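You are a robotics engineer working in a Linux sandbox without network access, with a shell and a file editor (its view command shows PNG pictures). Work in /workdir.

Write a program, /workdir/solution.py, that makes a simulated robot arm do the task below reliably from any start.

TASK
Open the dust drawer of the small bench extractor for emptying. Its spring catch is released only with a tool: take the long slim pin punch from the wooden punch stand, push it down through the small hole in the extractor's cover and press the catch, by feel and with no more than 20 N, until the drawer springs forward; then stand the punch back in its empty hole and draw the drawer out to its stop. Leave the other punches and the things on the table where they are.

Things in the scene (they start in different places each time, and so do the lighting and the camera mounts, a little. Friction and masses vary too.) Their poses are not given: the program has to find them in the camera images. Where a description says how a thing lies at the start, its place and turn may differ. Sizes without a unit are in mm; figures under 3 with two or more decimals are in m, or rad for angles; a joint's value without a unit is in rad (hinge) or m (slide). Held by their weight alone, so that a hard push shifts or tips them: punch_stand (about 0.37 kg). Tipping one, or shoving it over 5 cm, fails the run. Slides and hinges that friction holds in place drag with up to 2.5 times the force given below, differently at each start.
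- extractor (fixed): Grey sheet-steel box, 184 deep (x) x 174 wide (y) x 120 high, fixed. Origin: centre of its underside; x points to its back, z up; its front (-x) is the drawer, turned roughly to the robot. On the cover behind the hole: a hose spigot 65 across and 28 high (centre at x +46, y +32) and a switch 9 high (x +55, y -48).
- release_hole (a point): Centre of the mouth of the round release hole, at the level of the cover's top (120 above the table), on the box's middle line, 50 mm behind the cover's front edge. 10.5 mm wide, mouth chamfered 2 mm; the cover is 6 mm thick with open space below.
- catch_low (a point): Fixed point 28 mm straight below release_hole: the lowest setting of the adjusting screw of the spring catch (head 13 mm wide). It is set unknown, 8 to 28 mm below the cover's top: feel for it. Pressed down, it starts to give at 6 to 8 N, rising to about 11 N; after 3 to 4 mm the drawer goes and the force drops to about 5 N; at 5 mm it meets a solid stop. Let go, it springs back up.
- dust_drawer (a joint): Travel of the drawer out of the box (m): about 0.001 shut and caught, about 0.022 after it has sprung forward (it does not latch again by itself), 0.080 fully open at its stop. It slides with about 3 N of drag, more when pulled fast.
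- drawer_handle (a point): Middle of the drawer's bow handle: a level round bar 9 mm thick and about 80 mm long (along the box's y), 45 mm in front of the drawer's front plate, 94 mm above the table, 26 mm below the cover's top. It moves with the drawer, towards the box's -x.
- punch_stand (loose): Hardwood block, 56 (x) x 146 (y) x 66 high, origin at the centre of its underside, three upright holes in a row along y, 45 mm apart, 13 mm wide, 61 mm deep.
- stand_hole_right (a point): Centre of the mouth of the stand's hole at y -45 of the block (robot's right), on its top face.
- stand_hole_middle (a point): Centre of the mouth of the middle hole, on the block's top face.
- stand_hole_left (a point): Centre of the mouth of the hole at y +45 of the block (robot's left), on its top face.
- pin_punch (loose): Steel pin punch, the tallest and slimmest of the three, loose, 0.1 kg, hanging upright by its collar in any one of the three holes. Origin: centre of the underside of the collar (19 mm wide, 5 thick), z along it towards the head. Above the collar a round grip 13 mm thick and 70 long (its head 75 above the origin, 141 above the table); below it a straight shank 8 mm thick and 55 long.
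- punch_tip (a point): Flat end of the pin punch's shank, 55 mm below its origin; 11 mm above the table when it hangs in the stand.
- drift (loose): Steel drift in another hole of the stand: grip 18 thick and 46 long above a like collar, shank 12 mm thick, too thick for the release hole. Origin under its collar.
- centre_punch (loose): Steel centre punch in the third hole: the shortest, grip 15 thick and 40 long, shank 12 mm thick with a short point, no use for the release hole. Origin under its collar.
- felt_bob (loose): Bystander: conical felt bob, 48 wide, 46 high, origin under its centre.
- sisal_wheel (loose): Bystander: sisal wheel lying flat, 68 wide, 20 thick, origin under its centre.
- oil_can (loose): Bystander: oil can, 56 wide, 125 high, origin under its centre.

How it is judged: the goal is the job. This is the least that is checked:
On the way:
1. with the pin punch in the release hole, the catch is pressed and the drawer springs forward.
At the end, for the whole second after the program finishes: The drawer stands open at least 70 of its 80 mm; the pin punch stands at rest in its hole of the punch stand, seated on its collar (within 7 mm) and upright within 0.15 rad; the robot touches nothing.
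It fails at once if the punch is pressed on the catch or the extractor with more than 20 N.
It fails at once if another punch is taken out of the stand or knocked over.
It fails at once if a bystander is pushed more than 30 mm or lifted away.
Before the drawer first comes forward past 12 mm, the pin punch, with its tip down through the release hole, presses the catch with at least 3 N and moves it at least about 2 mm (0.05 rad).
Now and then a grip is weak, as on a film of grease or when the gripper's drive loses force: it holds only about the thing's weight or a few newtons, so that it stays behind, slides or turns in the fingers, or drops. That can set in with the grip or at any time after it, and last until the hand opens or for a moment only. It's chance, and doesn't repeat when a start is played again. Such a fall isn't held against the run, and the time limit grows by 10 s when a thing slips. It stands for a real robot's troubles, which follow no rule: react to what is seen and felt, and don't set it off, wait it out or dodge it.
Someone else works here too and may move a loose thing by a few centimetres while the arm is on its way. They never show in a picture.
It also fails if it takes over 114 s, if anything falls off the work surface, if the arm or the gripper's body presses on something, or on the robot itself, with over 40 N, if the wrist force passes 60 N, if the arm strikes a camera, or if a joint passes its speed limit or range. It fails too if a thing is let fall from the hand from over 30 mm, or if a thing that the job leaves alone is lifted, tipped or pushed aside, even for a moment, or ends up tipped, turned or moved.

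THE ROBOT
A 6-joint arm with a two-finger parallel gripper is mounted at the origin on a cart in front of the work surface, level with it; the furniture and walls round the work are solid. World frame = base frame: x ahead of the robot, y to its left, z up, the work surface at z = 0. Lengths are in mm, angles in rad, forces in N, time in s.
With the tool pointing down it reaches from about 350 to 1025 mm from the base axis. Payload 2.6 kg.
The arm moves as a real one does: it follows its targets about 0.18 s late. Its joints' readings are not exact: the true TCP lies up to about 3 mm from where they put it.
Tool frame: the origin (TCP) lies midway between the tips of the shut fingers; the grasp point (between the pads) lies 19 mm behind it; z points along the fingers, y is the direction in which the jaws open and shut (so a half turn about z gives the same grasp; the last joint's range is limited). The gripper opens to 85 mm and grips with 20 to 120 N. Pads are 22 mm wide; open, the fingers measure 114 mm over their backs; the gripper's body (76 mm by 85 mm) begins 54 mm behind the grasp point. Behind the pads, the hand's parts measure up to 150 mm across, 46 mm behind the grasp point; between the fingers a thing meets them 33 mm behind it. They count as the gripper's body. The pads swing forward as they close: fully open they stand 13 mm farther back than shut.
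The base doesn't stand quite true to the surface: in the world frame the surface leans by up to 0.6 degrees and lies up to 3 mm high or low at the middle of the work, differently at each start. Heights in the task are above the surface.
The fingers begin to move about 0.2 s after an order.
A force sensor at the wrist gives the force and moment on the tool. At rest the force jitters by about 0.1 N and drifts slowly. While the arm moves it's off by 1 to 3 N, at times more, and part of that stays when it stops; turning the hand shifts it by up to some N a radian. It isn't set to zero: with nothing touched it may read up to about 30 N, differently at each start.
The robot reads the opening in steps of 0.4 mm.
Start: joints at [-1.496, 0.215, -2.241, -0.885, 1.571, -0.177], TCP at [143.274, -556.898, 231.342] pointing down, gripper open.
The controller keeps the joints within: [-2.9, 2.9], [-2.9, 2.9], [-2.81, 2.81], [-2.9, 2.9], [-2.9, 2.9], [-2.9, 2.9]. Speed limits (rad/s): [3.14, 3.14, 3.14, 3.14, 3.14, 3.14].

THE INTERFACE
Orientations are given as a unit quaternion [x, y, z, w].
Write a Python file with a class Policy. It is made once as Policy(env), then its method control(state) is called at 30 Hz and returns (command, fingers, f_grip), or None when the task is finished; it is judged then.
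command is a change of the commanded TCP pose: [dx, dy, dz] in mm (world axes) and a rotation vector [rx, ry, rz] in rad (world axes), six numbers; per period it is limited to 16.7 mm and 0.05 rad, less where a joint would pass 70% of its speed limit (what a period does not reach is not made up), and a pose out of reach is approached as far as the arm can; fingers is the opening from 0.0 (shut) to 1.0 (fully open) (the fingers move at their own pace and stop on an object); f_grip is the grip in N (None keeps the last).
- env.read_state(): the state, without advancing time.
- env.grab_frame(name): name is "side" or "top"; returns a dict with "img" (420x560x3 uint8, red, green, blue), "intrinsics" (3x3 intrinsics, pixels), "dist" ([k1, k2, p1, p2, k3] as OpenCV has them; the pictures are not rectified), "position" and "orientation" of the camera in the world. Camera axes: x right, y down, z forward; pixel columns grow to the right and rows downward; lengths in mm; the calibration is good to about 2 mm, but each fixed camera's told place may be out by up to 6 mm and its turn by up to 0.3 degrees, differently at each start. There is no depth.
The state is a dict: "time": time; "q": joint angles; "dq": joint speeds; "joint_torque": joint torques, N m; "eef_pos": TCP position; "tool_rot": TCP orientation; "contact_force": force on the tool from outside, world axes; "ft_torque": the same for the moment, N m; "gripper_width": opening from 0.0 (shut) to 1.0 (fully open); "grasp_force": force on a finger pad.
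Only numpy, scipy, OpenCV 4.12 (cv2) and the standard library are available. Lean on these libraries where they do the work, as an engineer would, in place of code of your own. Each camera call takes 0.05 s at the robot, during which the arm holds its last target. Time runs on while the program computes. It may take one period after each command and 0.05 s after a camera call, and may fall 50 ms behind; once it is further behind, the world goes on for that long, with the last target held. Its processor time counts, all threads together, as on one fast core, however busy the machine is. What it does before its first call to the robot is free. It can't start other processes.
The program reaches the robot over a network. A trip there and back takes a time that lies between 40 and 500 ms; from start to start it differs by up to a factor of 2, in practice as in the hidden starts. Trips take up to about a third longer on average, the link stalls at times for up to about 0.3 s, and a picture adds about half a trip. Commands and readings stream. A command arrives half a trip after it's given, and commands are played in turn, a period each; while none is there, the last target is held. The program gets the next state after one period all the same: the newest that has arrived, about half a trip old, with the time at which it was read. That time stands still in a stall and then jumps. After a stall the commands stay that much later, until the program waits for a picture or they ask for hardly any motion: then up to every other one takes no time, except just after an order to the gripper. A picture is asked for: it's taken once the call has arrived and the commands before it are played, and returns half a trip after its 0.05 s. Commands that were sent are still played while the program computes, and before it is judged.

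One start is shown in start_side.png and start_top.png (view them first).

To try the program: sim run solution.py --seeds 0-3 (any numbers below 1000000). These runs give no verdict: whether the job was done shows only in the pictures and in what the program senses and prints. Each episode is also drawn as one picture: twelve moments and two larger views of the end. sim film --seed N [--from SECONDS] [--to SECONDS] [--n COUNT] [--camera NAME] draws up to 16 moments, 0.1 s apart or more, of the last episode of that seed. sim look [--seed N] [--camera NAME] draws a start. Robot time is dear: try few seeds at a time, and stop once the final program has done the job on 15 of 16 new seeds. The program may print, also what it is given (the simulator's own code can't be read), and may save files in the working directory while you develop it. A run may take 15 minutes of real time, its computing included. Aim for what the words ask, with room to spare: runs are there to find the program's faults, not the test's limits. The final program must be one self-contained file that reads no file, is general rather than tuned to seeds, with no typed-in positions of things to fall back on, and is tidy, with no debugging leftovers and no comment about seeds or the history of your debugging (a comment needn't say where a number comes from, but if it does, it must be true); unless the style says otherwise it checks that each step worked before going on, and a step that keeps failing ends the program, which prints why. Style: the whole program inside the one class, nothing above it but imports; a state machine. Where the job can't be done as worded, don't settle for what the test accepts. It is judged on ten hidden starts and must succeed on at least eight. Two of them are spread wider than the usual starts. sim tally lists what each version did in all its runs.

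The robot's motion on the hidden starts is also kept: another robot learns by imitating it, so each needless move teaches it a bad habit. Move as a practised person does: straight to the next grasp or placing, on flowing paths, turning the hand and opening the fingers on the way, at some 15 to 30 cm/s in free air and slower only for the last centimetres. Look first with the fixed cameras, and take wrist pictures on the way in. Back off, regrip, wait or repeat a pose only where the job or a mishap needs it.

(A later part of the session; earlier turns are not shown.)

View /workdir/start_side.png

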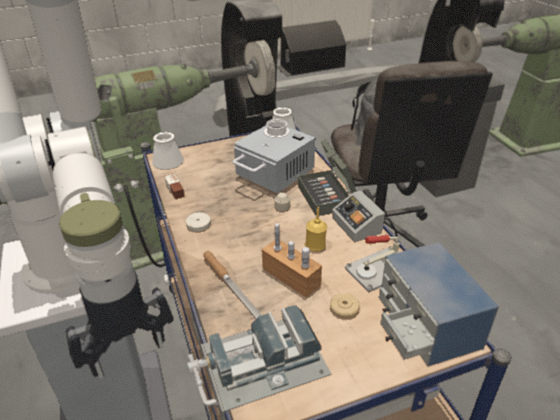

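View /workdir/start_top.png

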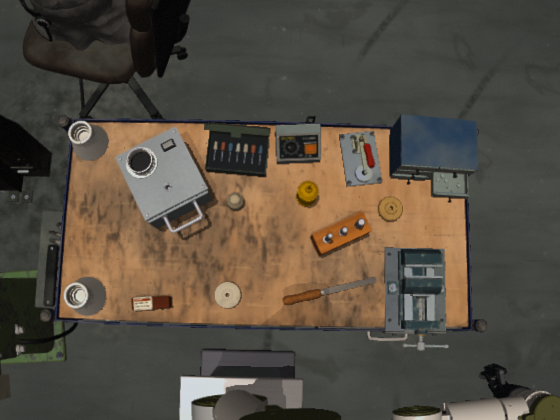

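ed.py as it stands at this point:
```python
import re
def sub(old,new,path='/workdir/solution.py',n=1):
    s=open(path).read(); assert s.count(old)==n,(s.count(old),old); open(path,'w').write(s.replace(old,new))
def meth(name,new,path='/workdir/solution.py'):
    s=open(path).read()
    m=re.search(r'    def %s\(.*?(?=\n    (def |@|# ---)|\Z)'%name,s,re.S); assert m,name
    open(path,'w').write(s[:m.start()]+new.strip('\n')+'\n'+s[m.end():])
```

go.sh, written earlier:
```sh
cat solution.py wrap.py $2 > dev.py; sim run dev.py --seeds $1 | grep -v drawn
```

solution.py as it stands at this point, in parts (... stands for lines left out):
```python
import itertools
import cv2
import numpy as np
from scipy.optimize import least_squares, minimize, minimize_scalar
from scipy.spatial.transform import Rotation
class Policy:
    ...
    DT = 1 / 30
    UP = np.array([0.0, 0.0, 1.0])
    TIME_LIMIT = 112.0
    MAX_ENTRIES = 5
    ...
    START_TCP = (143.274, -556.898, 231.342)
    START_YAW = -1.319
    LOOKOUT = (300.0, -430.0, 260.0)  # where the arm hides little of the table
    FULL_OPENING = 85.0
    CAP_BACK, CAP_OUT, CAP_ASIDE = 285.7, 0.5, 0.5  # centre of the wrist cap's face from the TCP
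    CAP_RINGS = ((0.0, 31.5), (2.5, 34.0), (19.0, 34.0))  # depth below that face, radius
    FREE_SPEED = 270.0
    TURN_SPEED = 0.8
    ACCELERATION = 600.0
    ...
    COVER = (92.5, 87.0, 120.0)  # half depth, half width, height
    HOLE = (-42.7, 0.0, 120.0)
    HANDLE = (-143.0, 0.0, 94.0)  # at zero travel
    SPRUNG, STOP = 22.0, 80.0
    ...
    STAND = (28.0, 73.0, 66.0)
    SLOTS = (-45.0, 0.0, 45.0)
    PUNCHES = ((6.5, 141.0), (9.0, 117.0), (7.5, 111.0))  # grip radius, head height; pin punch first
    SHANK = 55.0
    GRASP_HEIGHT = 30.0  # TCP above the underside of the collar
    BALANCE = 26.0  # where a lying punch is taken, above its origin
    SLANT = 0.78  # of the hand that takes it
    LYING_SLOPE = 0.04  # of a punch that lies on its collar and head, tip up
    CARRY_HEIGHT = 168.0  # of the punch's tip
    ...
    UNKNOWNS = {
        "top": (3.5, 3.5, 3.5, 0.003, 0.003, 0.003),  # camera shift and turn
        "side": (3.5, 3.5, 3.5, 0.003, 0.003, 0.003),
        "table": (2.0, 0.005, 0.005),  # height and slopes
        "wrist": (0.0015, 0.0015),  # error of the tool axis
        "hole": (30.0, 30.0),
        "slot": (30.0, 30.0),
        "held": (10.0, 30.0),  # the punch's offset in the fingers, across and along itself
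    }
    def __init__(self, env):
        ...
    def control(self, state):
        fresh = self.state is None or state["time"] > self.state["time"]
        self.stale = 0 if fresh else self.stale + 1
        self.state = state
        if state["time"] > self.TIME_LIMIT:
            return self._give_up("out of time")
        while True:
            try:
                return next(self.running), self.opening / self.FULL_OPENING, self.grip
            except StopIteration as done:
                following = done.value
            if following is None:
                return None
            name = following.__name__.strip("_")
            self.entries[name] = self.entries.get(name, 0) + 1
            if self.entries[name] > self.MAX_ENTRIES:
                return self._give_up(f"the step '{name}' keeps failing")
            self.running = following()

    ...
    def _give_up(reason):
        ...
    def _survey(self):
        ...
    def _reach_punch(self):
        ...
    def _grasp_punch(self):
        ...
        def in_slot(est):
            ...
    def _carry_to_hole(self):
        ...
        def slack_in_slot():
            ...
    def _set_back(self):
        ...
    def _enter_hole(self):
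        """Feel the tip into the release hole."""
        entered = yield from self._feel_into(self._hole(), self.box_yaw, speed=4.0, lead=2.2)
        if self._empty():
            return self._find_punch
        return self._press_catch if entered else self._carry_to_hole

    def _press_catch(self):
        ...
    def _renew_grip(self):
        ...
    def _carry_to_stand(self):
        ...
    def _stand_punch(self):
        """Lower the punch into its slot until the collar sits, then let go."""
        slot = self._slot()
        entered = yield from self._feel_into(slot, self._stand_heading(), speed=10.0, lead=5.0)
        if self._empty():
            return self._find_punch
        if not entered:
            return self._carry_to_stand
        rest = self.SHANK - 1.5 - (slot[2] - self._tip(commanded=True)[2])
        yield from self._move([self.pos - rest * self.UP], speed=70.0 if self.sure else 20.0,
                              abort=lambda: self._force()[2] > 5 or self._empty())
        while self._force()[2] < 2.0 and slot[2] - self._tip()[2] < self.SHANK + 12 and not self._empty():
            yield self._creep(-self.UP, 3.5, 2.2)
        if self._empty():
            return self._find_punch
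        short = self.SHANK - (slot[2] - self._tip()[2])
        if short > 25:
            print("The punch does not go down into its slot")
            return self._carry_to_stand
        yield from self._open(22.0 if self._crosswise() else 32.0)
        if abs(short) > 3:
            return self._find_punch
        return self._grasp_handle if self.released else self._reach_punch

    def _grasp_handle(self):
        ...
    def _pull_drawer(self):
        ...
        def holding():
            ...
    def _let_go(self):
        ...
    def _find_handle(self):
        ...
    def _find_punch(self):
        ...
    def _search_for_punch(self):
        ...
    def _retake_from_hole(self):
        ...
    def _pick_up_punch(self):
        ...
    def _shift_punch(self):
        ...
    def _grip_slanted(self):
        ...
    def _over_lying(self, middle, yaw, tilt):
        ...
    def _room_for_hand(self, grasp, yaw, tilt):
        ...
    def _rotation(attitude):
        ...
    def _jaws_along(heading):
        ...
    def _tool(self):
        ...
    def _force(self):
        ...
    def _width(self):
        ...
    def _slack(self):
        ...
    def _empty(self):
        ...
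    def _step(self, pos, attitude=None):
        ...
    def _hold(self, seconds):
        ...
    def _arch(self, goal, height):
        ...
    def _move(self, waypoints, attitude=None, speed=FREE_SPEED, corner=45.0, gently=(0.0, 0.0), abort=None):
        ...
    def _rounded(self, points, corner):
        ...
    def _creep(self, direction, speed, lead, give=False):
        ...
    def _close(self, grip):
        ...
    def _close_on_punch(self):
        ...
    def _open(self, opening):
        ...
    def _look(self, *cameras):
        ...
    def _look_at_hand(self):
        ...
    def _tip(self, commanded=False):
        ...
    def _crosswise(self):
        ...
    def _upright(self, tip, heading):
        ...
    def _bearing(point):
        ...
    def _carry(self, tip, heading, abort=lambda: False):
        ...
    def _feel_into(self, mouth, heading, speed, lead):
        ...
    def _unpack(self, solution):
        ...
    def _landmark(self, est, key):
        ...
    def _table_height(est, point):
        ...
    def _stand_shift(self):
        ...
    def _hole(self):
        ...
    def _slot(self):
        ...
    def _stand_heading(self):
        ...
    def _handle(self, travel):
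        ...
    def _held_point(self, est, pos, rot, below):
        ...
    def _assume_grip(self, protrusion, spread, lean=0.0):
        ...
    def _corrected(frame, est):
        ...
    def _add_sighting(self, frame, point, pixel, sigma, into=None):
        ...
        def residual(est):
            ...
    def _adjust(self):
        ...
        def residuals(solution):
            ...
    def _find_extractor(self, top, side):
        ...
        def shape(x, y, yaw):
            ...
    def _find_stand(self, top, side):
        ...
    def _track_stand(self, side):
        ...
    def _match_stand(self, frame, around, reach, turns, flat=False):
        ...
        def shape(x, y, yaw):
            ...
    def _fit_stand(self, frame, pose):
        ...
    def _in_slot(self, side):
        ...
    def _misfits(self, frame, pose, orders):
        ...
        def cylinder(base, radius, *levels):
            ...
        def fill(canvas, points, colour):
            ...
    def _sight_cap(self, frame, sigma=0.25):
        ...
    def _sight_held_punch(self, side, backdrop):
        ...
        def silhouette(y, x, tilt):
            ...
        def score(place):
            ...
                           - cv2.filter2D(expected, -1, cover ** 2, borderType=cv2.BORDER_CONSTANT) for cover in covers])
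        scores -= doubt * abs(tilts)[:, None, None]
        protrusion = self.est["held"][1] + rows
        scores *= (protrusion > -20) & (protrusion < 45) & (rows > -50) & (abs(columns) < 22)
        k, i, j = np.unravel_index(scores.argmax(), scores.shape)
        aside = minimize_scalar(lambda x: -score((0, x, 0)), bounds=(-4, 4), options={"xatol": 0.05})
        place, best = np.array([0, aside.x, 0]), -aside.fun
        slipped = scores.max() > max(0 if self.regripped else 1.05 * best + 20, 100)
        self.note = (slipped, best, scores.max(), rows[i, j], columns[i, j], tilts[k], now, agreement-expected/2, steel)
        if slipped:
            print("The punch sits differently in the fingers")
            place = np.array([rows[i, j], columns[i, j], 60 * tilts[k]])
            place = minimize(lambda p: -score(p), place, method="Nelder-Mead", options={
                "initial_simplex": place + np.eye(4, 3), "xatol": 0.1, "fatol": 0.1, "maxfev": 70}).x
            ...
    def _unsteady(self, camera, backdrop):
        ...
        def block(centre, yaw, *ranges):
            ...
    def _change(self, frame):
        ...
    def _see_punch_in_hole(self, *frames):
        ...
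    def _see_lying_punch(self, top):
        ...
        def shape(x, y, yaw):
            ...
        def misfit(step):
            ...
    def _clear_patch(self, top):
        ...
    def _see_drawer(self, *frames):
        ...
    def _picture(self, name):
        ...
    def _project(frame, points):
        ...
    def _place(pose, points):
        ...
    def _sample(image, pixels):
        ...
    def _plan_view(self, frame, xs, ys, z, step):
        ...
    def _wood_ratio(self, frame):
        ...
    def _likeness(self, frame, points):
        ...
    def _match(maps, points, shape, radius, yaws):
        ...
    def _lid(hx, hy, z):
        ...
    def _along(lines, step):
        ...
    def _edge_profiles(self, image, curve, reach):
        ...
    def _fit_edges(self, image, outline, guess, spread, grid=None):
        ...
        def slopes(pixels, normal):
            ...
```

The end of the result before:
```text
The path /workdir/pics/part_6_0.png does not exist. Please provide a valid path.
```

```bash
cd /workdir; python3 - <<'EOF'
s=open('gt.py').read()
s=s[:s.index("        ok=yield")]+'''        h=s._hole()+s.err
        for off in ([-6,0],[2.2,0],[-2.2,0],[0,2.2],[0,-2.2]):
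            g,att=s._upright(h+[*off,3],s.box_yaw)
            yield from s._move([g+8*s.UP,g],att,speed=30,corner=5); yield from s._hold(.4)
            t0=None; rec=[]
            while (t0 is None or s.state['time']<t0+2.2) and s._tip()[2]>h[2]-4.5:
                f=s._force()
                if t0 is None and f[2]>.8: t0=s.state['time']
                if t0: rec.append(np.r_[s._tip()-h,f])
                yield s._creep(-s.UP,4. if f[2]<2.5 else np.clip(.3*(12-f[2]),0,2.5),2.2 if f[2]<2.5 else 3.2,give=f[2]>2.5)
            print(off,(s._tip()-h).round(1)); print(np.array(rec[:10:2]+rec[10::10]).round(1).tolist())
            yield from s._move([s.pos+14*s.UP],speed=25); yield from s._hold(.3)
        return None
'''
open('ch.py','w').write(s)
EOF
sh go.sh 2 ch.py
```

```text
seed 2: stopped at 22.17 s: the program stopped with an error, or used up its computing time (22.17 s, 0.22 s of it while the program computed)
  peaks (forces smoothed over 0.04 s; joint_speed as a share of its limit): {'wrist_N': 5.83, 'joint_speed': 0.2}
  printed:
    Traceback (most recent call last):
      File "/workdir/dev.py", line 1226, in control
        r=super().control(st)
      File "/workdir/dev.py", line 95, in control
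        return next(self.running), self.opening / self.FULL_OPENING, self.grip
               ~~~~^^^^^^^^^^^^^^
      File "/workdir/dev.py", line 1249, in _enter_hole
        v=(h-s.first_view['position'])*[1,1,0]; v/=np.linalg.norm(v)
             ~~~~~~~~~~~~^^^^^^^^^^^^
    KeyError: 'position'
    0.7 _reach_punch
       stand shift [0. 0. 0.] 0.0
    5.0 _grasp_punch
    6.8 _carry_to_hole
       held True [0.0, 473.59, 471.99, -1.0, 0.0, 0.0] rel change [ 0.23 -0.08  0.01] [0.6 0.5] 0.0
    11.8 _enter_hole
1 run
```

```bash
cd /workdir; wc solution.py; grep -c "    def " solution.py; grep "    def " solution.py | sort | uniq -d; sed -i "s/s.first_view\['position'\]/s.first_view['side']['position']/" ch.py gt.py; sh go.sh 2 ch.py
```

```text
 1200  7330 63784 solution.py
104
        def shape(x, y, yaw):
seed 2: ran (49.68 s, 0.07 s of it while the program computed)
  peaks (forces smoothed over 0.04 s; joint_speed as a share of its limit): {'wrist_N': 12.18, 'joint_speed': 0.2}
  printed:
    0.7 _reach_punch
       stand shift [0. 0. 0.] 0.0
    5.0 _grasp_punch
    6.7 _carry_to_hole
       held True [0.0, 481.62, 480.02, -1.0, 0.0, 0.0] rel change [ 0.22 -0.08  0.01] [0.6 0.5] 0.0
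    11.7 _enter_hole
       TRUTH err [-0.17 -0.79  0.  ] box -0.45 -0.67 view -0.81 across -0.08
    [-6, 0] [-3.7  0.4  1.4]
    [[-5.7, 0.0, 1.6, -0.4, 0.1, 2.0], [-5.6, 0.1, 1.6, -0.4, 0.2, 2.3], [-5.4, 0.1, 1.6, -0.6, 0.3, 3.3], [-5.2, 0.1, 1.5, -0.9, -0.1, 4.6], [-5.2, 0.1, 1.5, -0.9, -0.1, 4.6], [-4.8, 0.2, 1.5, -1.5, -0.1, 7.8], [-4.0, 0.3, 1.4, -1.9, -0.2, 10.5], [-3.6, 0.4, 1.4, -2.1, -0.3, 12.1], [-3.6, 0.4, 1.4, -1.7, -0.3, 12.3], [-3.7, 0.4, 1.4, -1.4, -0.2, 12.6], [-3.7, 0.4, 1.3, -1.4, -0.3, 12.7]]
    [2.2, 0] [4.6 0.4 1.4]
    [[2.4, -0.0, 1.6, -0.3, 0.3, 0.8], [2.6, 0.0, 1.6, -0.7, 0.1, 1.8], [2.8, 0.1, 1.5, -0.8, -0.1, 3.0], [2.9, 0.1, 1.5, -1.0, -0.1, 4.1], [3.1, 0.1, 1.5, -1.3, 0.0, 5.1], [3.4, 0.2, 1.4, -1.9, -0.2, 7.6], [4.2, 0.3, 1.4, -2.4, -0.3, 10.8], [4.5, 0.4, 1.4, -2.3, -0.5, 11.3], [4.6, 0.4, 1.4, -1.4, -0.0, 11.3], [4.6, 0.4, 1.4, -1.3, -0.0, 11.6], [4.6, 0.4, 1.4, -1.3, -0.0, 11.7]]
    [-2.2, 0] [-2.  -0.2 -4.6]
    [[-1.9, 0.0, 1.5, -0.5, 0.2, 1.4], [-1.8, 0.0, 1.5, -0.6, 0.1, 1.7], [-1.6, 0.1, 1.4, -0.4, 0.1, 2.6], [-1.5, 0.1, 1.2, -0.3, -0.2, 3.5], [-1.4, 0.1, 1.0, 1.2, 0.4, 1.1], [-1.8, -0.2, 0.2, 2.6, -0.1, -0.1], [-1.9, -0.3, -0.8, 3.1, -0.1, 0.3], [-1.9, -0.3, -2.0, 3.2, -0.2, 0.4], [-2.0, -0.4, -3.3, 3.6, -0.0, 0.3]]
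    [0, 2.2] [2.1 2.7 1.4]
    [[0.3, 2.2, 1.6, -0.4, 0.2, 0.8], [0.5, 2.3, 1.6, -0.5, 0.1, 1.8], [0.6, 2.2, 1.5, -0.6, 0.0, 3.1], [0.9, 2.3, 1.5, -1.3, -0.2, 5.0], [1.1, 2.3, 1.5, -1.4, -0.2, 6.6], [1.3, 2.4, 1.4, -1.7, -0.4, 7.9], [2.0, 2.6, 1.4, -2.1, -0.5, 10.5], [2.2, 2.7, 1.4, -2.4, -0.7, 11.8], [2.2, 2.7, 1.4, -2.0, -0.6, 12.1], [2.2, 2.7, 1.4, -1.8, -0.6, 12.4], [2.2, 2.7, 1.4, -1.4, -0.4, 12.7]]
    [0, -2.2] [-0.  -2.2 -4.6]
    []
       res 0.7 9
       tag 3367_735
1 run
```

```bash
cd /workdir; cat > e.py <<'EOF'
from ed import *
meth('_feel_into','''
    def _feel_into(self, hole, heading, speed, lead):
        """Lower the tip into the mouth hole(); after landing on the rim, lift and try beside it."""
        view = (hole() - self.first_view["side"]["position"]) * [1, 1, 0]
        view /= np.linalg.norm(view)
        across = np.cross(self.UP, view)
        ring = [3.2 * (np.cos(a) * view + np.sin(a) * across) for a in np.radians([180, 0, 120, 300, 60, 240])]
        for offset in [np.zeros(3), *ring, 2 * ring[0], 2 * ring[1]]:
            mouth = hole()
            clearance, through = (3.0, 5.0) if self.sure else (10.0, 10.0)
            goal, attitude = self._upright(mouth + offset + clearance * self.UP, heading)
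            drop = max(self.pos[2] - goal[2], 1.0)
            yield from self._move([goal + 0.6 * drop * self.UP, goal], attitude, speed=np.clip(2.5 * drop, 20, 100),
                                  corner=8.0, abort=lambda: self._empty() or self._force()[2] > 7)
            deadline, touched_at = self.state["time"] + 12, None
            while self.state["time"] < deadline:
                force, depth = self._force()[2], mouth[2] - self._tip()[2]
                if self._empty():
                    return False
                if touched_at is None and force > (2.5 if depth > -clearance - 2 else 7):
                    touched_at, deadline = depth, self.state["time"] + 1.6
                if depth > (through if touched_at is None else touched_at + 2.0):
                    return True
                if touched_at is None:
                    yield self._creep(-self.UP, speed, lead)
                else:
                    yield self._creep(-self.UP, np.clip(0.3 * (12 - force), 0, 2.5), lead + 1, give=True)
            print("Landed on the rim of the hole")
            pose = self._tool()
            self.held_sightings.append(
                lambda est, pose=pose, z=mouth[2]: (self._held_point(est, *pose, self.SHANK)[2:] - z) / 0.25)
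            self._adjust()
            self.sure = abs(self._tip()[2] - hole()[2]) < 1.5
            yield from self._move([self.pos + 12 * self.UP], speed=25.0)
            yield from self._hold(0.2)
        return False
''')
sub("self._feel_into(self._hole(),","self._feel_into(self._hole,")
sub("self._feel_into(slot,","self._feel_into(self._slot,")
sub("1.05 * best + 20","1.03 * best + 16")
sub('''        self.state = state
        if state["time"] >''','''        self.state = state
        self.regripped |= self.opening == 0 and self._slack()
        if state["time"] >''')
import re
s=open('solution.py').read().replace('regripped','unsettled'); open('solution.py','w').write(s)
EOF
python3 e.py; cat solution.py | head -640
```

```text
import itertools

import cv2
import numpy as np
from scipy.optimize import least_squares, minimize, minimize_scalar
from scipy.spatial.transform import Rotation


class Policy:
    """Releases the extractor's catch with the pin punch, puts the punch back and opens the drawer.

    A state machine: each state is a generator method that yields one command per period and
    returns the next state. Units are mm, rad, N and s.

    The told camera poses are too coarse for the release hole. So the round cap on the wrist is
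    sighted wherever the arm pauses, and camera poses, table plane and targets are adjusted together.
    """

    DT = 1 / 30
    UP = np.array([0.0, 0.0, 1.0])
    TIME_LIMIT = 112.0
    MAX_ENTRIES = 5

    # Robot
    START_TCP = (143.274, -556.898, 231.342)
    START_YAW = -1.319
    LOOKOUT = (300.0, -430.0, 260.0)  # where the arm hides little of the table
    FULL_OPENING = 85.0
    CAP_BACK, CAP_OUT, CAP_ASIDE = 285.7, 0.5, 0.5  # centre of the wrist cap's face from the TCP
    CAP_RINGS = ((0.0, 31.5), (2.5, 34.0), (19.0, 34.0))  # depth below that face, radius
    FREE_SPEED = 270.0
    TURN_SPEED = 0.8
    ACCELERATION = 600.0

    # Extractor, in its own frame
    COVER = (92.5, 87.0, 120.0)  # half depth, half width, height
    HOLE = (-42.7, 0.0, 120.0)
    HANDLE = (-143.0, 0.0, 94.0)  # at zero travel
    SPRUNG, STOP = 22.0, 80.0

    # Stand and punches
    STAND = (28.0, 73.0, 66.0)
    SLOTS = (-45.0, 0.0, 45.0)
    PUNCHES = ((6.5, 141.0), (9.0, 117.0), (7.5, 111.0))  # grip radius, head height; pin punch first
    SHANK = 55.0
    GRASP_HEIGHT = 30.0  # TCP above the underside of the collar
    BALANCE = 26.0  # where a lying punch is taken, above its origin
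    SLANT = 0.78  # of the hand that takes it
    LYING_SLOPE = 0.04  # of a punch that lies on its collar and head, tip up
    CARRY_HEIGHT = 168.0  # of the punch's tip

    # The adjustment's unknowns, with their prior spreads
    UNKNOWNS = {
        "top": (3.5, 3.5, 3.5, 0.003, 0.003, 0.003),  # camera shift and turn
        "side": (3.5, 3.5, 3.5, 0.003, 0.003, 0.003),
        "table": (2.0, 0.005, 0.005),  # height and slopes
        "wrist": (0.0015, 0.0015),  # error of the tool axis
        "hole": (30.0, 30.0),
        "slot": (30.0, 30.0),
        "held": (10.0, 30.0),  # the punch's offset in the fingers, across and along itself
    }

    def __init__(self, env):
        cv2.setNumThreads(1)
        self.env = env
        self.state = None
        self.stale = 0
        self.pos = np.array(self.START_TCP)
        self.attitude = np.array([self.START_YAW, 0.0])
        self.opening = self.FULL_OPENING
        self.grip = 60.0
        self.tare = np.zeros(3)

        self.spread = np.concatenate(list(self.UNKNOWNS.values()))
        self.solution = np.zeros(len(self.spread))
        self.est = self._unpack(self.solution)
        self.sightings = []
        self.held_sightings = []
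        self.lean = 0.0

        self.pressed = self.released = False
        self.sure = self.unsettled = False
        self.travel = self.SPRUNG
        self.entries = {}
        self.running = self._survey()

    def control(self, state):
        fresh = self.state is None or state["time"] > self.state["time"]
        self.stale = 0 if fresh else self.stale + 1
        self.state = state
        self.unsettled |= self.opening == 0 and self._slack()
        if state["time"] > self.TIME_LIMIT:
            return self._give_up("out of time")
        while True:
            try:
                return next(self.running), self.opening / self.FULL_OPENING, self.grip
            except StopIteration as done:
                following = done.value
            if following is None:
                return None
            name = following.__name__.strip("_")
            self.entries[name] = self.entries.get(name, 0) + 1
            if self.entries[name] > self.MAX_ENTRIES:
                return self._give_up(f"the step '{name}' keeps failing")
            self.running = following()

    @staticmethod
    def _give_up(reason):
        print("Stopped:", reason)

    # ------------------------------------------------------------------ states

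    def _survey(self):
        """Find the extractor, the stand and the pin punch in both cameras."""
        top, side = self._picture("top"), self._picture("side")
        self.first_view = {"top": top, "side": side}
        box, stand = self._find_extractor(top, side), self._find_stand(top, side)
        if box is None or stand is None:
            print("Cannot make out the", "extractor" if box is None else "punch stand")
            yield from self._hold(0.3)
            return self._survey
        self.box_yaw, self.stand_yaw = box[0][2], stand[0][2]
        orders = list(itertools.permutations(range(3)))
        self.order = orders[np.argmin(self._misfits(top, stand[0], orders) + self._misfits(side, stand[1], orders))]
        self.slot_point = (0.0, self.SLOTS[self.order.index(0)], self.STAND[2])
        self.first_guess = {"hole": self._place(box[0], self.HOLE), "slot": self._place(stand[0], self.slot_point)}
        self.stand_first = self.stand_now = stand[1]
        for frame, box_pose, stand_pose in zip((top, side), box, stand):
            for key, point in (("hole", self._place(box_pose, self.HOLE)),
                               ("slot", self._place(stand_pose, self.slot_point))):
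                self._add_sighting(frame, lambda est, key=key: self._landmark(est, key), self._project(frame, point), 0.25)
        self._sight_cap(side, 0.8)
        self._adjust()
        return self._reach_punch

    def _reach_punch(self):
        """Go above the pin punch and look again, as the stand may have been moved."""
        self.opening = 40.0
        yield from self._move(self._arch(self._slot() + 95 * self.UP, 205.0), self._jaws_along(self._stand_heading()))
        side, _ = yield from self._look_at_hand()
        return self._grasp_punch if self._track_stand(side) else self._reach_punch

    def _grasp_punch(self):
        """Lower the fingers round the grip, close them and check the thickness."""
        slot, shift = self._slot(), self._stand_shift()
        lined_up = np.append(slot[:2], min(self.pos[2], slot[2] + 85))
        yield from self._move([lined_up, slot + self.GRASP_HEIGHT * self.UP], self._jaws_along(self._stand_heading()),
                              speed=110.0, corner=8.0, abort=lambda: self._force()[2] > 10)
        if self._force()[2] > 10 or not (yield from self._close_on_punch()):
            yield from self._open(40.0)
            return self._reach_punch
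        pos, rot = self._tool()

        def in_slot(est):
            gap = self._held_point(est, pos, rot, 0.0) - self._landmark(est, "slot") - shift
            return rot.inv().apply(gap)[[0, 2]] / [0.6, 0.4]

        self.held_sightings, self.lean, self.unsettled = [in_slot], 0.0, False
        self._adjust()
        return self._carry_to_hole

    def _carry_to_hole(self):
        """Bring the tip above the release hole and measure how the punch sits in the fingers."""
        slot = self._slot()

        def slack_in_slot():
            offset = self._tip(commanded=True) - slot
            return self._slack() and offset[2] < -5 and np.linalg.norm(offset[:2]) < 6

        yield from self._carry(self._hole() + 36 * self.UP, self.box_yaw, slack_in_slot)
        if self._empty():
            return self._find_punch
        if slack_in_slot():
            return self._set_back
        side, _ = yield from self._look_at_hand()
        if self._empty():
            return self._find_punch
        self.sure = self._sight_held_punch(side, self.first_view["side"])
        self.empty_slot_view = side
        return self._carry_to_stand if self.released else self._enter_hole

    def _set_back(self):
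        """The grip has gone slack with the shank still in its slot: set the punch down and take it again."""
        print("The grip has gone slack")
        floor = self._slot()[2] + self.GRASP_HEIGHT + 1
        while self.pos[2] > floor and not (self._force()[2] > 5 and self._tool()[0][2] > self.pos[2] + 1):
            if self._empty():
                return self._find_punch
            yield self._creep(-self.UP, 25.0 if self._slack() else 10.0, 14.0 if self._slack() else 5.0)
        yield from self._open(24.0)
        return self._grasp_punch

    def _enter_hole(self):
        """Feel the tip into the release hole."""
        entered = yield from self._feel_into(self._hole, self.box_yaw, speed=4.0, lead=2.2)
        if self._empty():
            return self._find_punch
        return self._press_catch if entered else self._carry_to_hole

    def _press_catch(self):
        """Feel for the catch and press until it has given way and its force falls."""
        peak, touched_at, deadline = 0.0, None, self.state["time"] + 16
        given = 0.0
        self.pressed = True
        while self.state["time"] < deadline:
            if self._empty():
                return self._find_punch
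            force, depth = self._force(), self._hole()[2] - self._tip()[2]
            push = force[2]
            if push - 0.5 * np.linalg.norm(force[:2]) < 1.5 and peak < 5:
                touched_at, peak = None, 0.0
            elif touched_at is None:
                touched_at = depth
            if touched_at is None:
                pace = 8.0 if self.sure and push < 3 else 3.0
            else:
                peak, given = max(peak, push), depth - touched_at
                pace = np.clip(0.25 * (16.5 - push), 0, 2.5)
                if given > 3.0 and peak < 4.5 or given > 0.5 and self._slack():
                    return self._renew_grip
            if peak > 8 and push < peak - 3 or push > 14.5 or depth > 45:
                break
            yield self._creep(-self.UP, pace, 5.0, give=True)
        self.released = peak > 8 and (given > 2.5 or push < peak - 3)
        if not self.released:
            print("The catch has not given way")
        return self._carry_to_stand if self.released and not self.unsettled else self._carry_to_hole

    def _renew_grip(self):
        """The punch slides in the fingers: open them a little while it stands on the catch, and grip again."""
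        print("The punch slides in the fingers")
        yield from self._open(19.0)
        if not (yield from self._close_on_punch()):
            return self._find_punch
        self._assume_grip(self.est["held"][1] - 4, 5.0, self.lean)
        self.sure = False
        return self._press_catch

    def _carry_to_stand(self):
        """Bring the punch above its slot; check on the stand, the punch and the drawer."""
        yield from self._carry(self._slot() + 70 * self.UP, self._stand_heading())
        if self._empty():
            return self._find_punch
        side, top = yield from self._look_at_hand()
        if self._empty():
            return self._find_punch
        if not self._track_stand(side):
            return self._carry_to_stand
        self.sure = self._sight_held_punch(side, self.empty_slot_view)
        travel = self._see_drawer(side, top)
        if travel is not None:
            self.released, self.travel = travel > 12, travel
        if self.released or self._crosswise():
            return self._stand_punch
        print("The drawer has not sprung forward")
        return self._carry_to_hole

    def _stand_punch(self):
        """Lower the punch into its slot until the collar sits, then let go."""
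        slot = self._slot()
        entered = yield from self._feel_into(self._slot, self._stand_heading(), speed=10.0, lead=5.0)
        if self._empty():
            return self._find_punch
        if not entered:
            return self._carry_to_stand
        rest = self.SHANK - 1.5 - (slot[2] - self._tip(commanded=True)[2])
        yield from self._move([self.pos - rest * self.UP], speed=70.0 if self.sure else 20.0,
                              abort=lambda: self._force()[2] > 5 or self._empty())
        while self._force()[2] < 2.0 and slot[2] - self._tip()[2] < self.SHANK + 12 and not self._empty():
            yield self._creep(-self.UP, 3.5, 2.2)
        if self._empty():
            return self._find_punch
        short = self.SHANK - (slot[2] - self._tip()[2])
        if short > 25:
            print("The punch does not go down into its slot")
            return self._carry_to_stand
        yield from self._open(22.0 if self._crosswise() else 32.0)
        if abs(short) > 3:
            return self._find_punch
        return self._grasp_handle if self.released else self._reach_punch

    def _grasp_handle(self):
        """Take the handle's bar between the jaws."""
        self.opening = 32.0
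        goal = self._handle(self.travel) - 12 * self.UP
        yield from self._move(self._arch(goal, 190.0), self._jaws_along(self.box_yaw), gently=(0.0, 35.0))
        yield from self._close(30.0)
        if 6.0 < self._width() < 11.0:
            return self._pull_drawer
        print(f"Missed the handle (opening {self._width():.1f} mm)")
        return self._find_handle

    def _pull_drawer(self):
        """Draw the drawer out until its stop is felt, with the bar still between the jaws."""
        shut = self._handle(0.0)
        out = self._handle(1.0) - shut

        def holding():
            return 6.0 < self._width() < 13.0

        yield from self._move([self.pos + (self.STOP - 1 - (self.pos - shut) @ out) * out], speed=70.0,
                              abort=lambda: -self._force() @ out > 22 or not holding())
        drag, deadline = np.inf, self.state["time"] + 5
        while self.state["time"] < deadline and holding():
            pull, self.travel = -self._force() @ out, (self._tool()[0] - shut) @ out
            if self.travel > self.STOP - 12:
                drag = min(drag, max(pull, 3.0))
            if self.travel > self.STOP - 4 and (pull > drag + 3.5 or pull > 14):
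                return self._let_go
            yield self._creep(out, 4.0, 8.0)
        print("The drawer did not come out to its stop")
        return self._find_handle

    def _let_go(self):
        """Release the handle and rise clear of it."""
        yield from self._open(32.0)
        yield from self._move([self.pos + 50 * self.UP])
        yield from self._hold(0.2)
        print("Done: the punch is back in its slot and the drawer is out at its stop")
        return None

    def _find_handle(self):
        """After a mishap at the handle, move out of the top camera's way and look for it again."""
        yield from self._open(max(32.0, min(self._width() + 8, self.FULL_OPENING)))
        yield from self._move(self._arch(np.append(self._handle(40.0)[:2] - [0, 190], 200.0), 200.0))
        travel = self._see_drawer(*(yield from self._look("top", "side")))
        if travel is None:
            print("Cannot make out the handle")
            return self._find_handle
        self.travel = travel
        return self._grasp_handle if travel > 12 else self._reach_punch
< truncated lines 332-350 >
...ray = self._see_punch_in_hole(side, top)
        if self.stray is not None:
            return self._retake_from_hole
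        self.stray = self._see_lying_punch(top)
        if self.stray is not None:
            return self._pick_up_punch
        print("Cannot make out the punch")
        return self._search_for_punch

    def _retake_from_hole(self):
        """Take the punch that stands or leans in the release hole, and draw it out along its axis."""
        axis, length = self.stray
        tilt = np.arccos(axis[2])
        attitude = self._jaws_along(self.box_yaw)
        if tilt > 0.05:
            yaw = np.arctan2(-axis[1], -axis[0])
            flips = np.round((self._bearing(self._hole()) - 0.8 - yaw) / np.pi)
            attitude = np.array([yaw + flips * np.pi, tilt * (-1) ** flips])
        self.opening = 40.0
        goal = self._hole() + (length - 37) * axis
        yield from self._move(self._arch(goal + 60 * axis, 310.0) + [goal], attitude, corner=25.0, gently=(0.0, 45.0),
                              abort=lambda: self._force()[2] > 12)
        if not (yield from self._close_on_punch()):
            yield from self._open(40.0)
            yield from self._move([goal + 60 * axis])
            return self._search_for_punch
        self._assume_grip(8.0, 6.0)
        out = 140 - length
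        yield from self._move([goal + out * axis], gently=(out, 0.0), abort=self._empty)
        return self._carry_to_hole

    def _pick_up_punch(self):
        """Take the lying punch with the hand slanted over its head, so that a turn of the wrist stands it up.

        Where a slanted hand has no room, take it from above and shift it first.
        """
        middle, yaw = self.stray
        tilts = [self.SLANT] if np.cos(yaw - self._bearing(middle)) < 0.3 else []
        self.pick_tilt = next((t for t in tilts + [0.0, -0.25, 0.25, -0.45] if self._room_for_hand(middle, yaw, t)), None)
        if self.pick_tilt is None:
            return self._give_up("the fallen punch lies where the hand cannot take it")
        self.jaw_sign = 1 if np.cos(yaw - self._bearing(middle)) > np.cos(2.4) else -1
        self.opening = 28.0
        goal, attitude = self._over_lying(middle, yaw, self.pick_tilt)
        yield from self._move(self._arch(goal + 20 * self.UP, 260.0), attitude, gently=(0.0, 30.0))
        yield from self._look()
        yield from self._move([goal], speed=20.0, abort=lambda: self._force()[2] > 6)
        if self.pick_tilt == self.SLANT:
            return self._grip_slanted
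        if (yield from self._close_on_punch()):
            return self._shift_punch
        yield from self._open(28.0)
        return self._search_for_punch

    def _shift_punch(self):
        """Lay the punch on a clear patch of table and slant the hand over it."""
        middle, yaw = self._clear_patch(self.last_top)
        goal, attitude = self._over_lying(middle, yaw, self.pick_tilt)
        yield from self._move(self._arch(goal + 8 * self.UP, 190.0), attitude, gently=(10.0, 30.0), abort=self._empty)
        while self._force()[2] < 2.5 and self.pos[2] > goal[2] + 0.5 and not self._empty():
            yield self._creep(-self.UP, 8.0, 4.0)
        if self._empty():
            return self._search_for_punch
        yield from self._open(22.0)
        goal, attitude = self._over_lying(middle, yaw, self.SLANT)
        yield from self._move([self.pos + 9 * self.UP])
        yield from self._move([goal + 2 * self.UP], attitude)
        yield from self._move([goal], speed=10.0)
        return self._grip_slanted

    def _grip_slanted(self):
        """Close the slanted hand on the lying punch."""
        yield from self._hold(0.2)
        if not (yield from self._close_on_punch()):
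            yield from self._open(28.0)
            return self._search_for_punch
        lean = self.jaw_sign * (np.pi / 2 + self.LYING_SLOPE - self.SLANT)
        self._assume_grip(self.BALANCE - self.GRASP_HEIGHT, 2.0, lean)
        return self._carry_to_stand

    def _over_lying(self, middle, yaw, tilt):
        """The TCP and attitude for a lying punch, with the pads' lowest corners just off the surface."""
        twist = (self._bearing(middle) - yaw + np.pi * (self.jaw_sign > 0)) % (2 * np.pi) - np.pi
        goal = middle + (11 * abs(np.sin(tilt)) - 6.0) * self.UP
        return goal, np.array([self._bearing(middle) - twist, self.jaw_sign * tilt])

    def _room_for_hand(self, grasp, yaw, tilt):
        """Whether a hand tilted over a lying punch stays clear of the extractor and the stand."""
        towards_tip = np.array([np.cos(yaw), np.sin(yaw), 0])
        back = np.cos(tilt) * self.UP - np.sin(tilt) * towards_tip
        jaws = np.cross(self.UP, towards_tip)
        flat = np.cross(jaws, back)
        hand = np.array([grasp + depth * back + j * wide * jaws + f * thick * flat for j in (-1, 0, 1) for f in (-1, 0, 1)
                         for depth, wide, thick in ((0, 22, 11), (35, 30, 13), (65, 60, 18), (75, 38, 36), (110, 38, 36), (150, 38, 36))])
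        box = self._hole() - self._place((0, 0, self.box_yaw), self.HOLE)
        stand = self._slot() - self._place((0, 0, self._stand_heading()), self.slot_point)
        out = self.travel * self.released
        for centre, yaw, low, high in ((box, self.box_yaw, (-102 - out, -89, -9), (94, 89, 118)),
                                       (box, self.box_yaw, (-150 - out, -47, -9), (-90, 47, 100)),
                                       (box, self.box_yaw, (13, -1, 100), (79, 65, 148)),
                                       (stand, self._stand_heading(), (-29, -74, -9), (29, 74, 68)),
                                       (stand, self._stand_heading(), (-11, -56, 0), (11, 56, 119))):
            local = self._place((0, 0, -yaw), hand - centre)
            if ((local > low) & (local < high)).all(1).any():
                return False
        return True

    # ------------------------------------------------------------------ motion

    @staticmethod
    def _rotation(attitude):
        """An attitude is the yaw of the tool's x axis and the tilt of the fingers towards that axis."""
        return Rotation.from_euler("yxz", [attitude[1], np.pi, attitude[0]])

    @staticmethod
    def _jaws_along(heading):
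        return np.array([heading - np.pi / 2, 0.0])

    def _tool(self):
        return np.array(self.state["eef_pos"]), Rotation.from_quat(self.state["tool_rot"])

    def _force(self):
        return self.state["contact_force"] - self.tare

    def _width(self):
        return self.state["gripper_width"] * self.FULL_OPENING

    def _slack(self):
        """Whether the jaws have lost most of their force."""
        return self.state["grasp_force"] < 0.5 * self.grip

    def _empty(self):
        return self._width() < 5.0

    def _step(self, pos, attitude=None):
        """The command that takes the commanded pose to the given one."""
        attitude = self.attitude if attitude is None else attitude
        turn = self._rotation(attitude) * self._rotation(self.attitude).inv()
        command = np.append(pos - self.pos, turn.as_rotvec())
        self.pos, self.attitude = pos, attitude
        return command

    def _hold(self, seconds):
        for _ in range(round(seconds / self.DT)):
            yield np.zeros(6)

    def _arch(self, goal, height):
        """Waypoints up to a safe height, across, and down to the goal."""
        if np.linalg.norm((goal - self.pos)[:2]) < 3:
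            return [goal]
        return [np.append(self.pos[:2], max(height, self.pos[2])), np.append(goal[:2], max(height, goal[2])), goal]

    def _move(self, waypoints, attitude=None, speed=FREE_SPEED, corner=45.0, gently=(0.0, 0.0), abort=None):
        """Follow the waypoints with rounded corners, turning the hand while it moves sideways.

        `gently` gives the lengths at the start and at the end that are covered slowly.
        """
        s, path = self._rounded([self.pos, *waypoints], corner)
        first = self.attitude
        turn = np.zeros(2) if attitude is None else attitude - first
        progress = np.append(0, np.cumsum(np.linalg.norm(np.diff(path, axis=0) * [1, 1, 0.02], axis=1)))
        progress /= progress[-1]
        bend = np.linalg.norm(np.gradient(np.gradient(path, s, axis=0), s, axis=0), axis=1)
        limit = np.min([np.full(len(s), speed),
                        np.sqrt(2 * self.ACCELERATION / (bend + 1e-6)),
                        self.TURN_SPEED / (np.linalg.norm(turn) * np.gradient(progress, s) + 1e-9),
                        np.where(s < gently[0], np.minimum(8 + 3.5 * s, 60), speed),
                        np.where(s[-1] - s < gently[1], 80, speed)], 0)
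        limit[[0, -1]] = 0
        gain = 2 * self.ACCELERATION * s
        v = np.sqrt(np.maximum(0, np.minimum(np.minimum.accumulate(limit ** 2 - gain) + gain,
                                             np.minimum.accumulate((limit ** 2 + gain)[::-1])[::-1] - gain)))
        times = np.append(0, np.cumsum(2 * np.diff(s) / (v[1:] + v[:-1])))
        reached = np.interp(np.arange(-3, times[-1] / self.DT + 5) * self.DT, times, s)
        for here in np.convolve(reached, np.ones(5) / 5, "valid"):
            if abort is not None and abort():
                return
            yield self._step(np.array([np.interp(here, s, column) for column in path.T]),
                             first + turn * np.interp(here, s, progress))

    def _rounded(self, points, corner):
        """Arc lengths and evenly spaced points of a polyline whose corners are rounded off."""
        knots = points[:1]
        for point in points[1:]:
            if np.linalg.norm(point - knots[-1]) > 0.05:
                knots.append(point)
        if len(knots) == 1:
            knots.append(knots[0] + 0.05 * self.UP)
        path, t = knots[:1], np.linspace(0, 1, 15)[:, None]
        for i, at in enumerate(knots[1:-1], 1):
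            a, b = (at + (knots[k] - at) * min(0.99 if k in (0, len(knots) - 1) else 0.49,
                                               corner / np.linalg.norm(knots[k] - at)) for k in (i - 1, i + 1))
            path.extend((1 - t) ** 2 * a + 2 * t * (1 - t) * at + t ** 2 * b)
        path = np.array(path + knots[-1:])
        along = np.append(0, np.cumsum(np.linalg.norm(np.diff(path, axis=0), axis=1)))
        s = np.linspace(0, along[-1], int(along[-1]) + 8)
        return s, np.stack([np.interp(s, along, column) for column in path.T], 1)

    def _creep(self, direction, speed, lead, give=False):
        """One slow step that never takes the command more than `lead` past the latest reading.

        This bounds the force on contact however late the readings are. With `give`, the hand also
        yields to side forces.
        """
        room = lead - (self.pos - self.state["eef_pos"]) @ direction
        step = direction * np.clip(room, 0, speed * self.DT)
        if give:
            sideways = self._force() * [1, 1, 0]
            size = np.linalg.norm(sideways)
            step = step + sideways / (size + 1e-9) * np.clip(0.5 * (size - 1.0), 0, 1.5) * self.DT
        return self._step(self.pos + step * (self.stale < 3))

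    def _close(self, grip):
        self.opening, self.grip = 0.0, grip
        steady, deadline = 0, self.state["time"] + 2.5
        started = last = self._width()
        while steady < 3 and self.state["time"] < deadline:
            yield np.zeros(6)
            if not self.stale:
                steady = steady + 1 if abs(self._width() - last) < 0.5 and self._width() < started - 1 else 0
                last = self._width()

    def _close_on_punch(self):
        yield from self._close(60.0)
        if 10.0 < self._width() < 13.0:
            return True
        print(f"Missed the pin punch (opening {self._width():.1f} mm)")
        return False

    def _open(self, opening):
        wanted, deadline = min(opening - 1, self._width() + 4), self.state["time"] + 2
        self.opening = opening
        while self._width() < wanted and self.state["time"] < deadline:
            yield np.zeros(6)

    def _look(self, *cameras):
        """Let the arm settle, take pictures, and zero the force."""
        yield from self._hold(0.25)
        frames = [self._picture(name) for name in cameras]
        self.tare = np.array(self.state["contact_force"])
        return frames

    def _look_at_hand(self):
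        """Take both pictures and refine the estimates with the wrist cap."""
        frames = yield from self._look("side", "top")
        for frame in frames:
            self._sight_cap(frame)
        self._adjust()
        return frames

    def _tip(self, commanded=False):
        """Where the held punch's tip is, by the latest reading or by the latest command."""
        pose = (self.pos, self._rotation(self.attitude)) if commanded else self._tool()
        return self._held_point(self.est, *pose, self.SHANK)

    def _crosswise(self):
        return abs(self.lean) > 0.5

    def _upright(self, tip, heading):
        """The TCP and attitude that hold the punch upright with its tip at the given point."""
        attitude = self._jaws_along(heading) - [0, self.lean]
        if self._crosswise():
            # The hand leans away from the robot, where the wrist has room.
            attitude[0] = heading if self.lean > 0 else max(heading, self._bearing(tip) + 0.45) - np.pi
        return tip - self._held_point(self.est, np.zeros(3), self._rotation(attitude), self.SHANK), attitude

    @staticmethod
    def _bearing(point):
        """About the base joint's angle with the tool at this point."""
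        return np.arctan2(point[1], point[0]) - 0.18

    def _carry(self, tip, heading, abort=lambda: False):
        """Lift the punch straight out of whatever it is in and bring its tip to the given point."""
        goal, attitude = self._upright(tip, heading)
        waypoints = self._arch(goal, goal[2] + self.CARRY_HEIGHT - tip[2])
        sunk = np.clip(124.0 - self._tip(commanded=True)[2], 0, 60)
        if sunk > 0:
            # Joint friction swings the loaded tool towards the base as it starts to rise.
            outward = np.append(self.pos[:2], 0) / np.linalg.norm(self.pos[:2])
            outward *= np.clip(0.25 * self._force()[2], 0, 2.0)
            waypoints = [self.pos + outward + 6 * self.UP, waypoints[0] + outward] + waypoints[1:]
        yield from self._move(waypoints, attitude, corner=35.0, gently=(sunk, 0.0),
                              abort=lambda: self._empty() or abort())

    def _feel_into(self, hole, heading, speed, lead):
        """Lower the tip into the mouth hole(); after landing on the rim, lift and try beside it."""
        view = (hole() - self.first_view["side"]["position"]) * [1, 1, 0]
        view /= np.linalg.norm(view)
        across = np.cross(self.UP, view)
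        ring = [3.2 * (np.cos(a) * view + np.sin(a) * across) for a in np.radians([180, 0, 120, 300, 60, 240])]
        for offset in [np.zeros(3), *ring, 2 * ring[0], 2 * ring[1]]:
```

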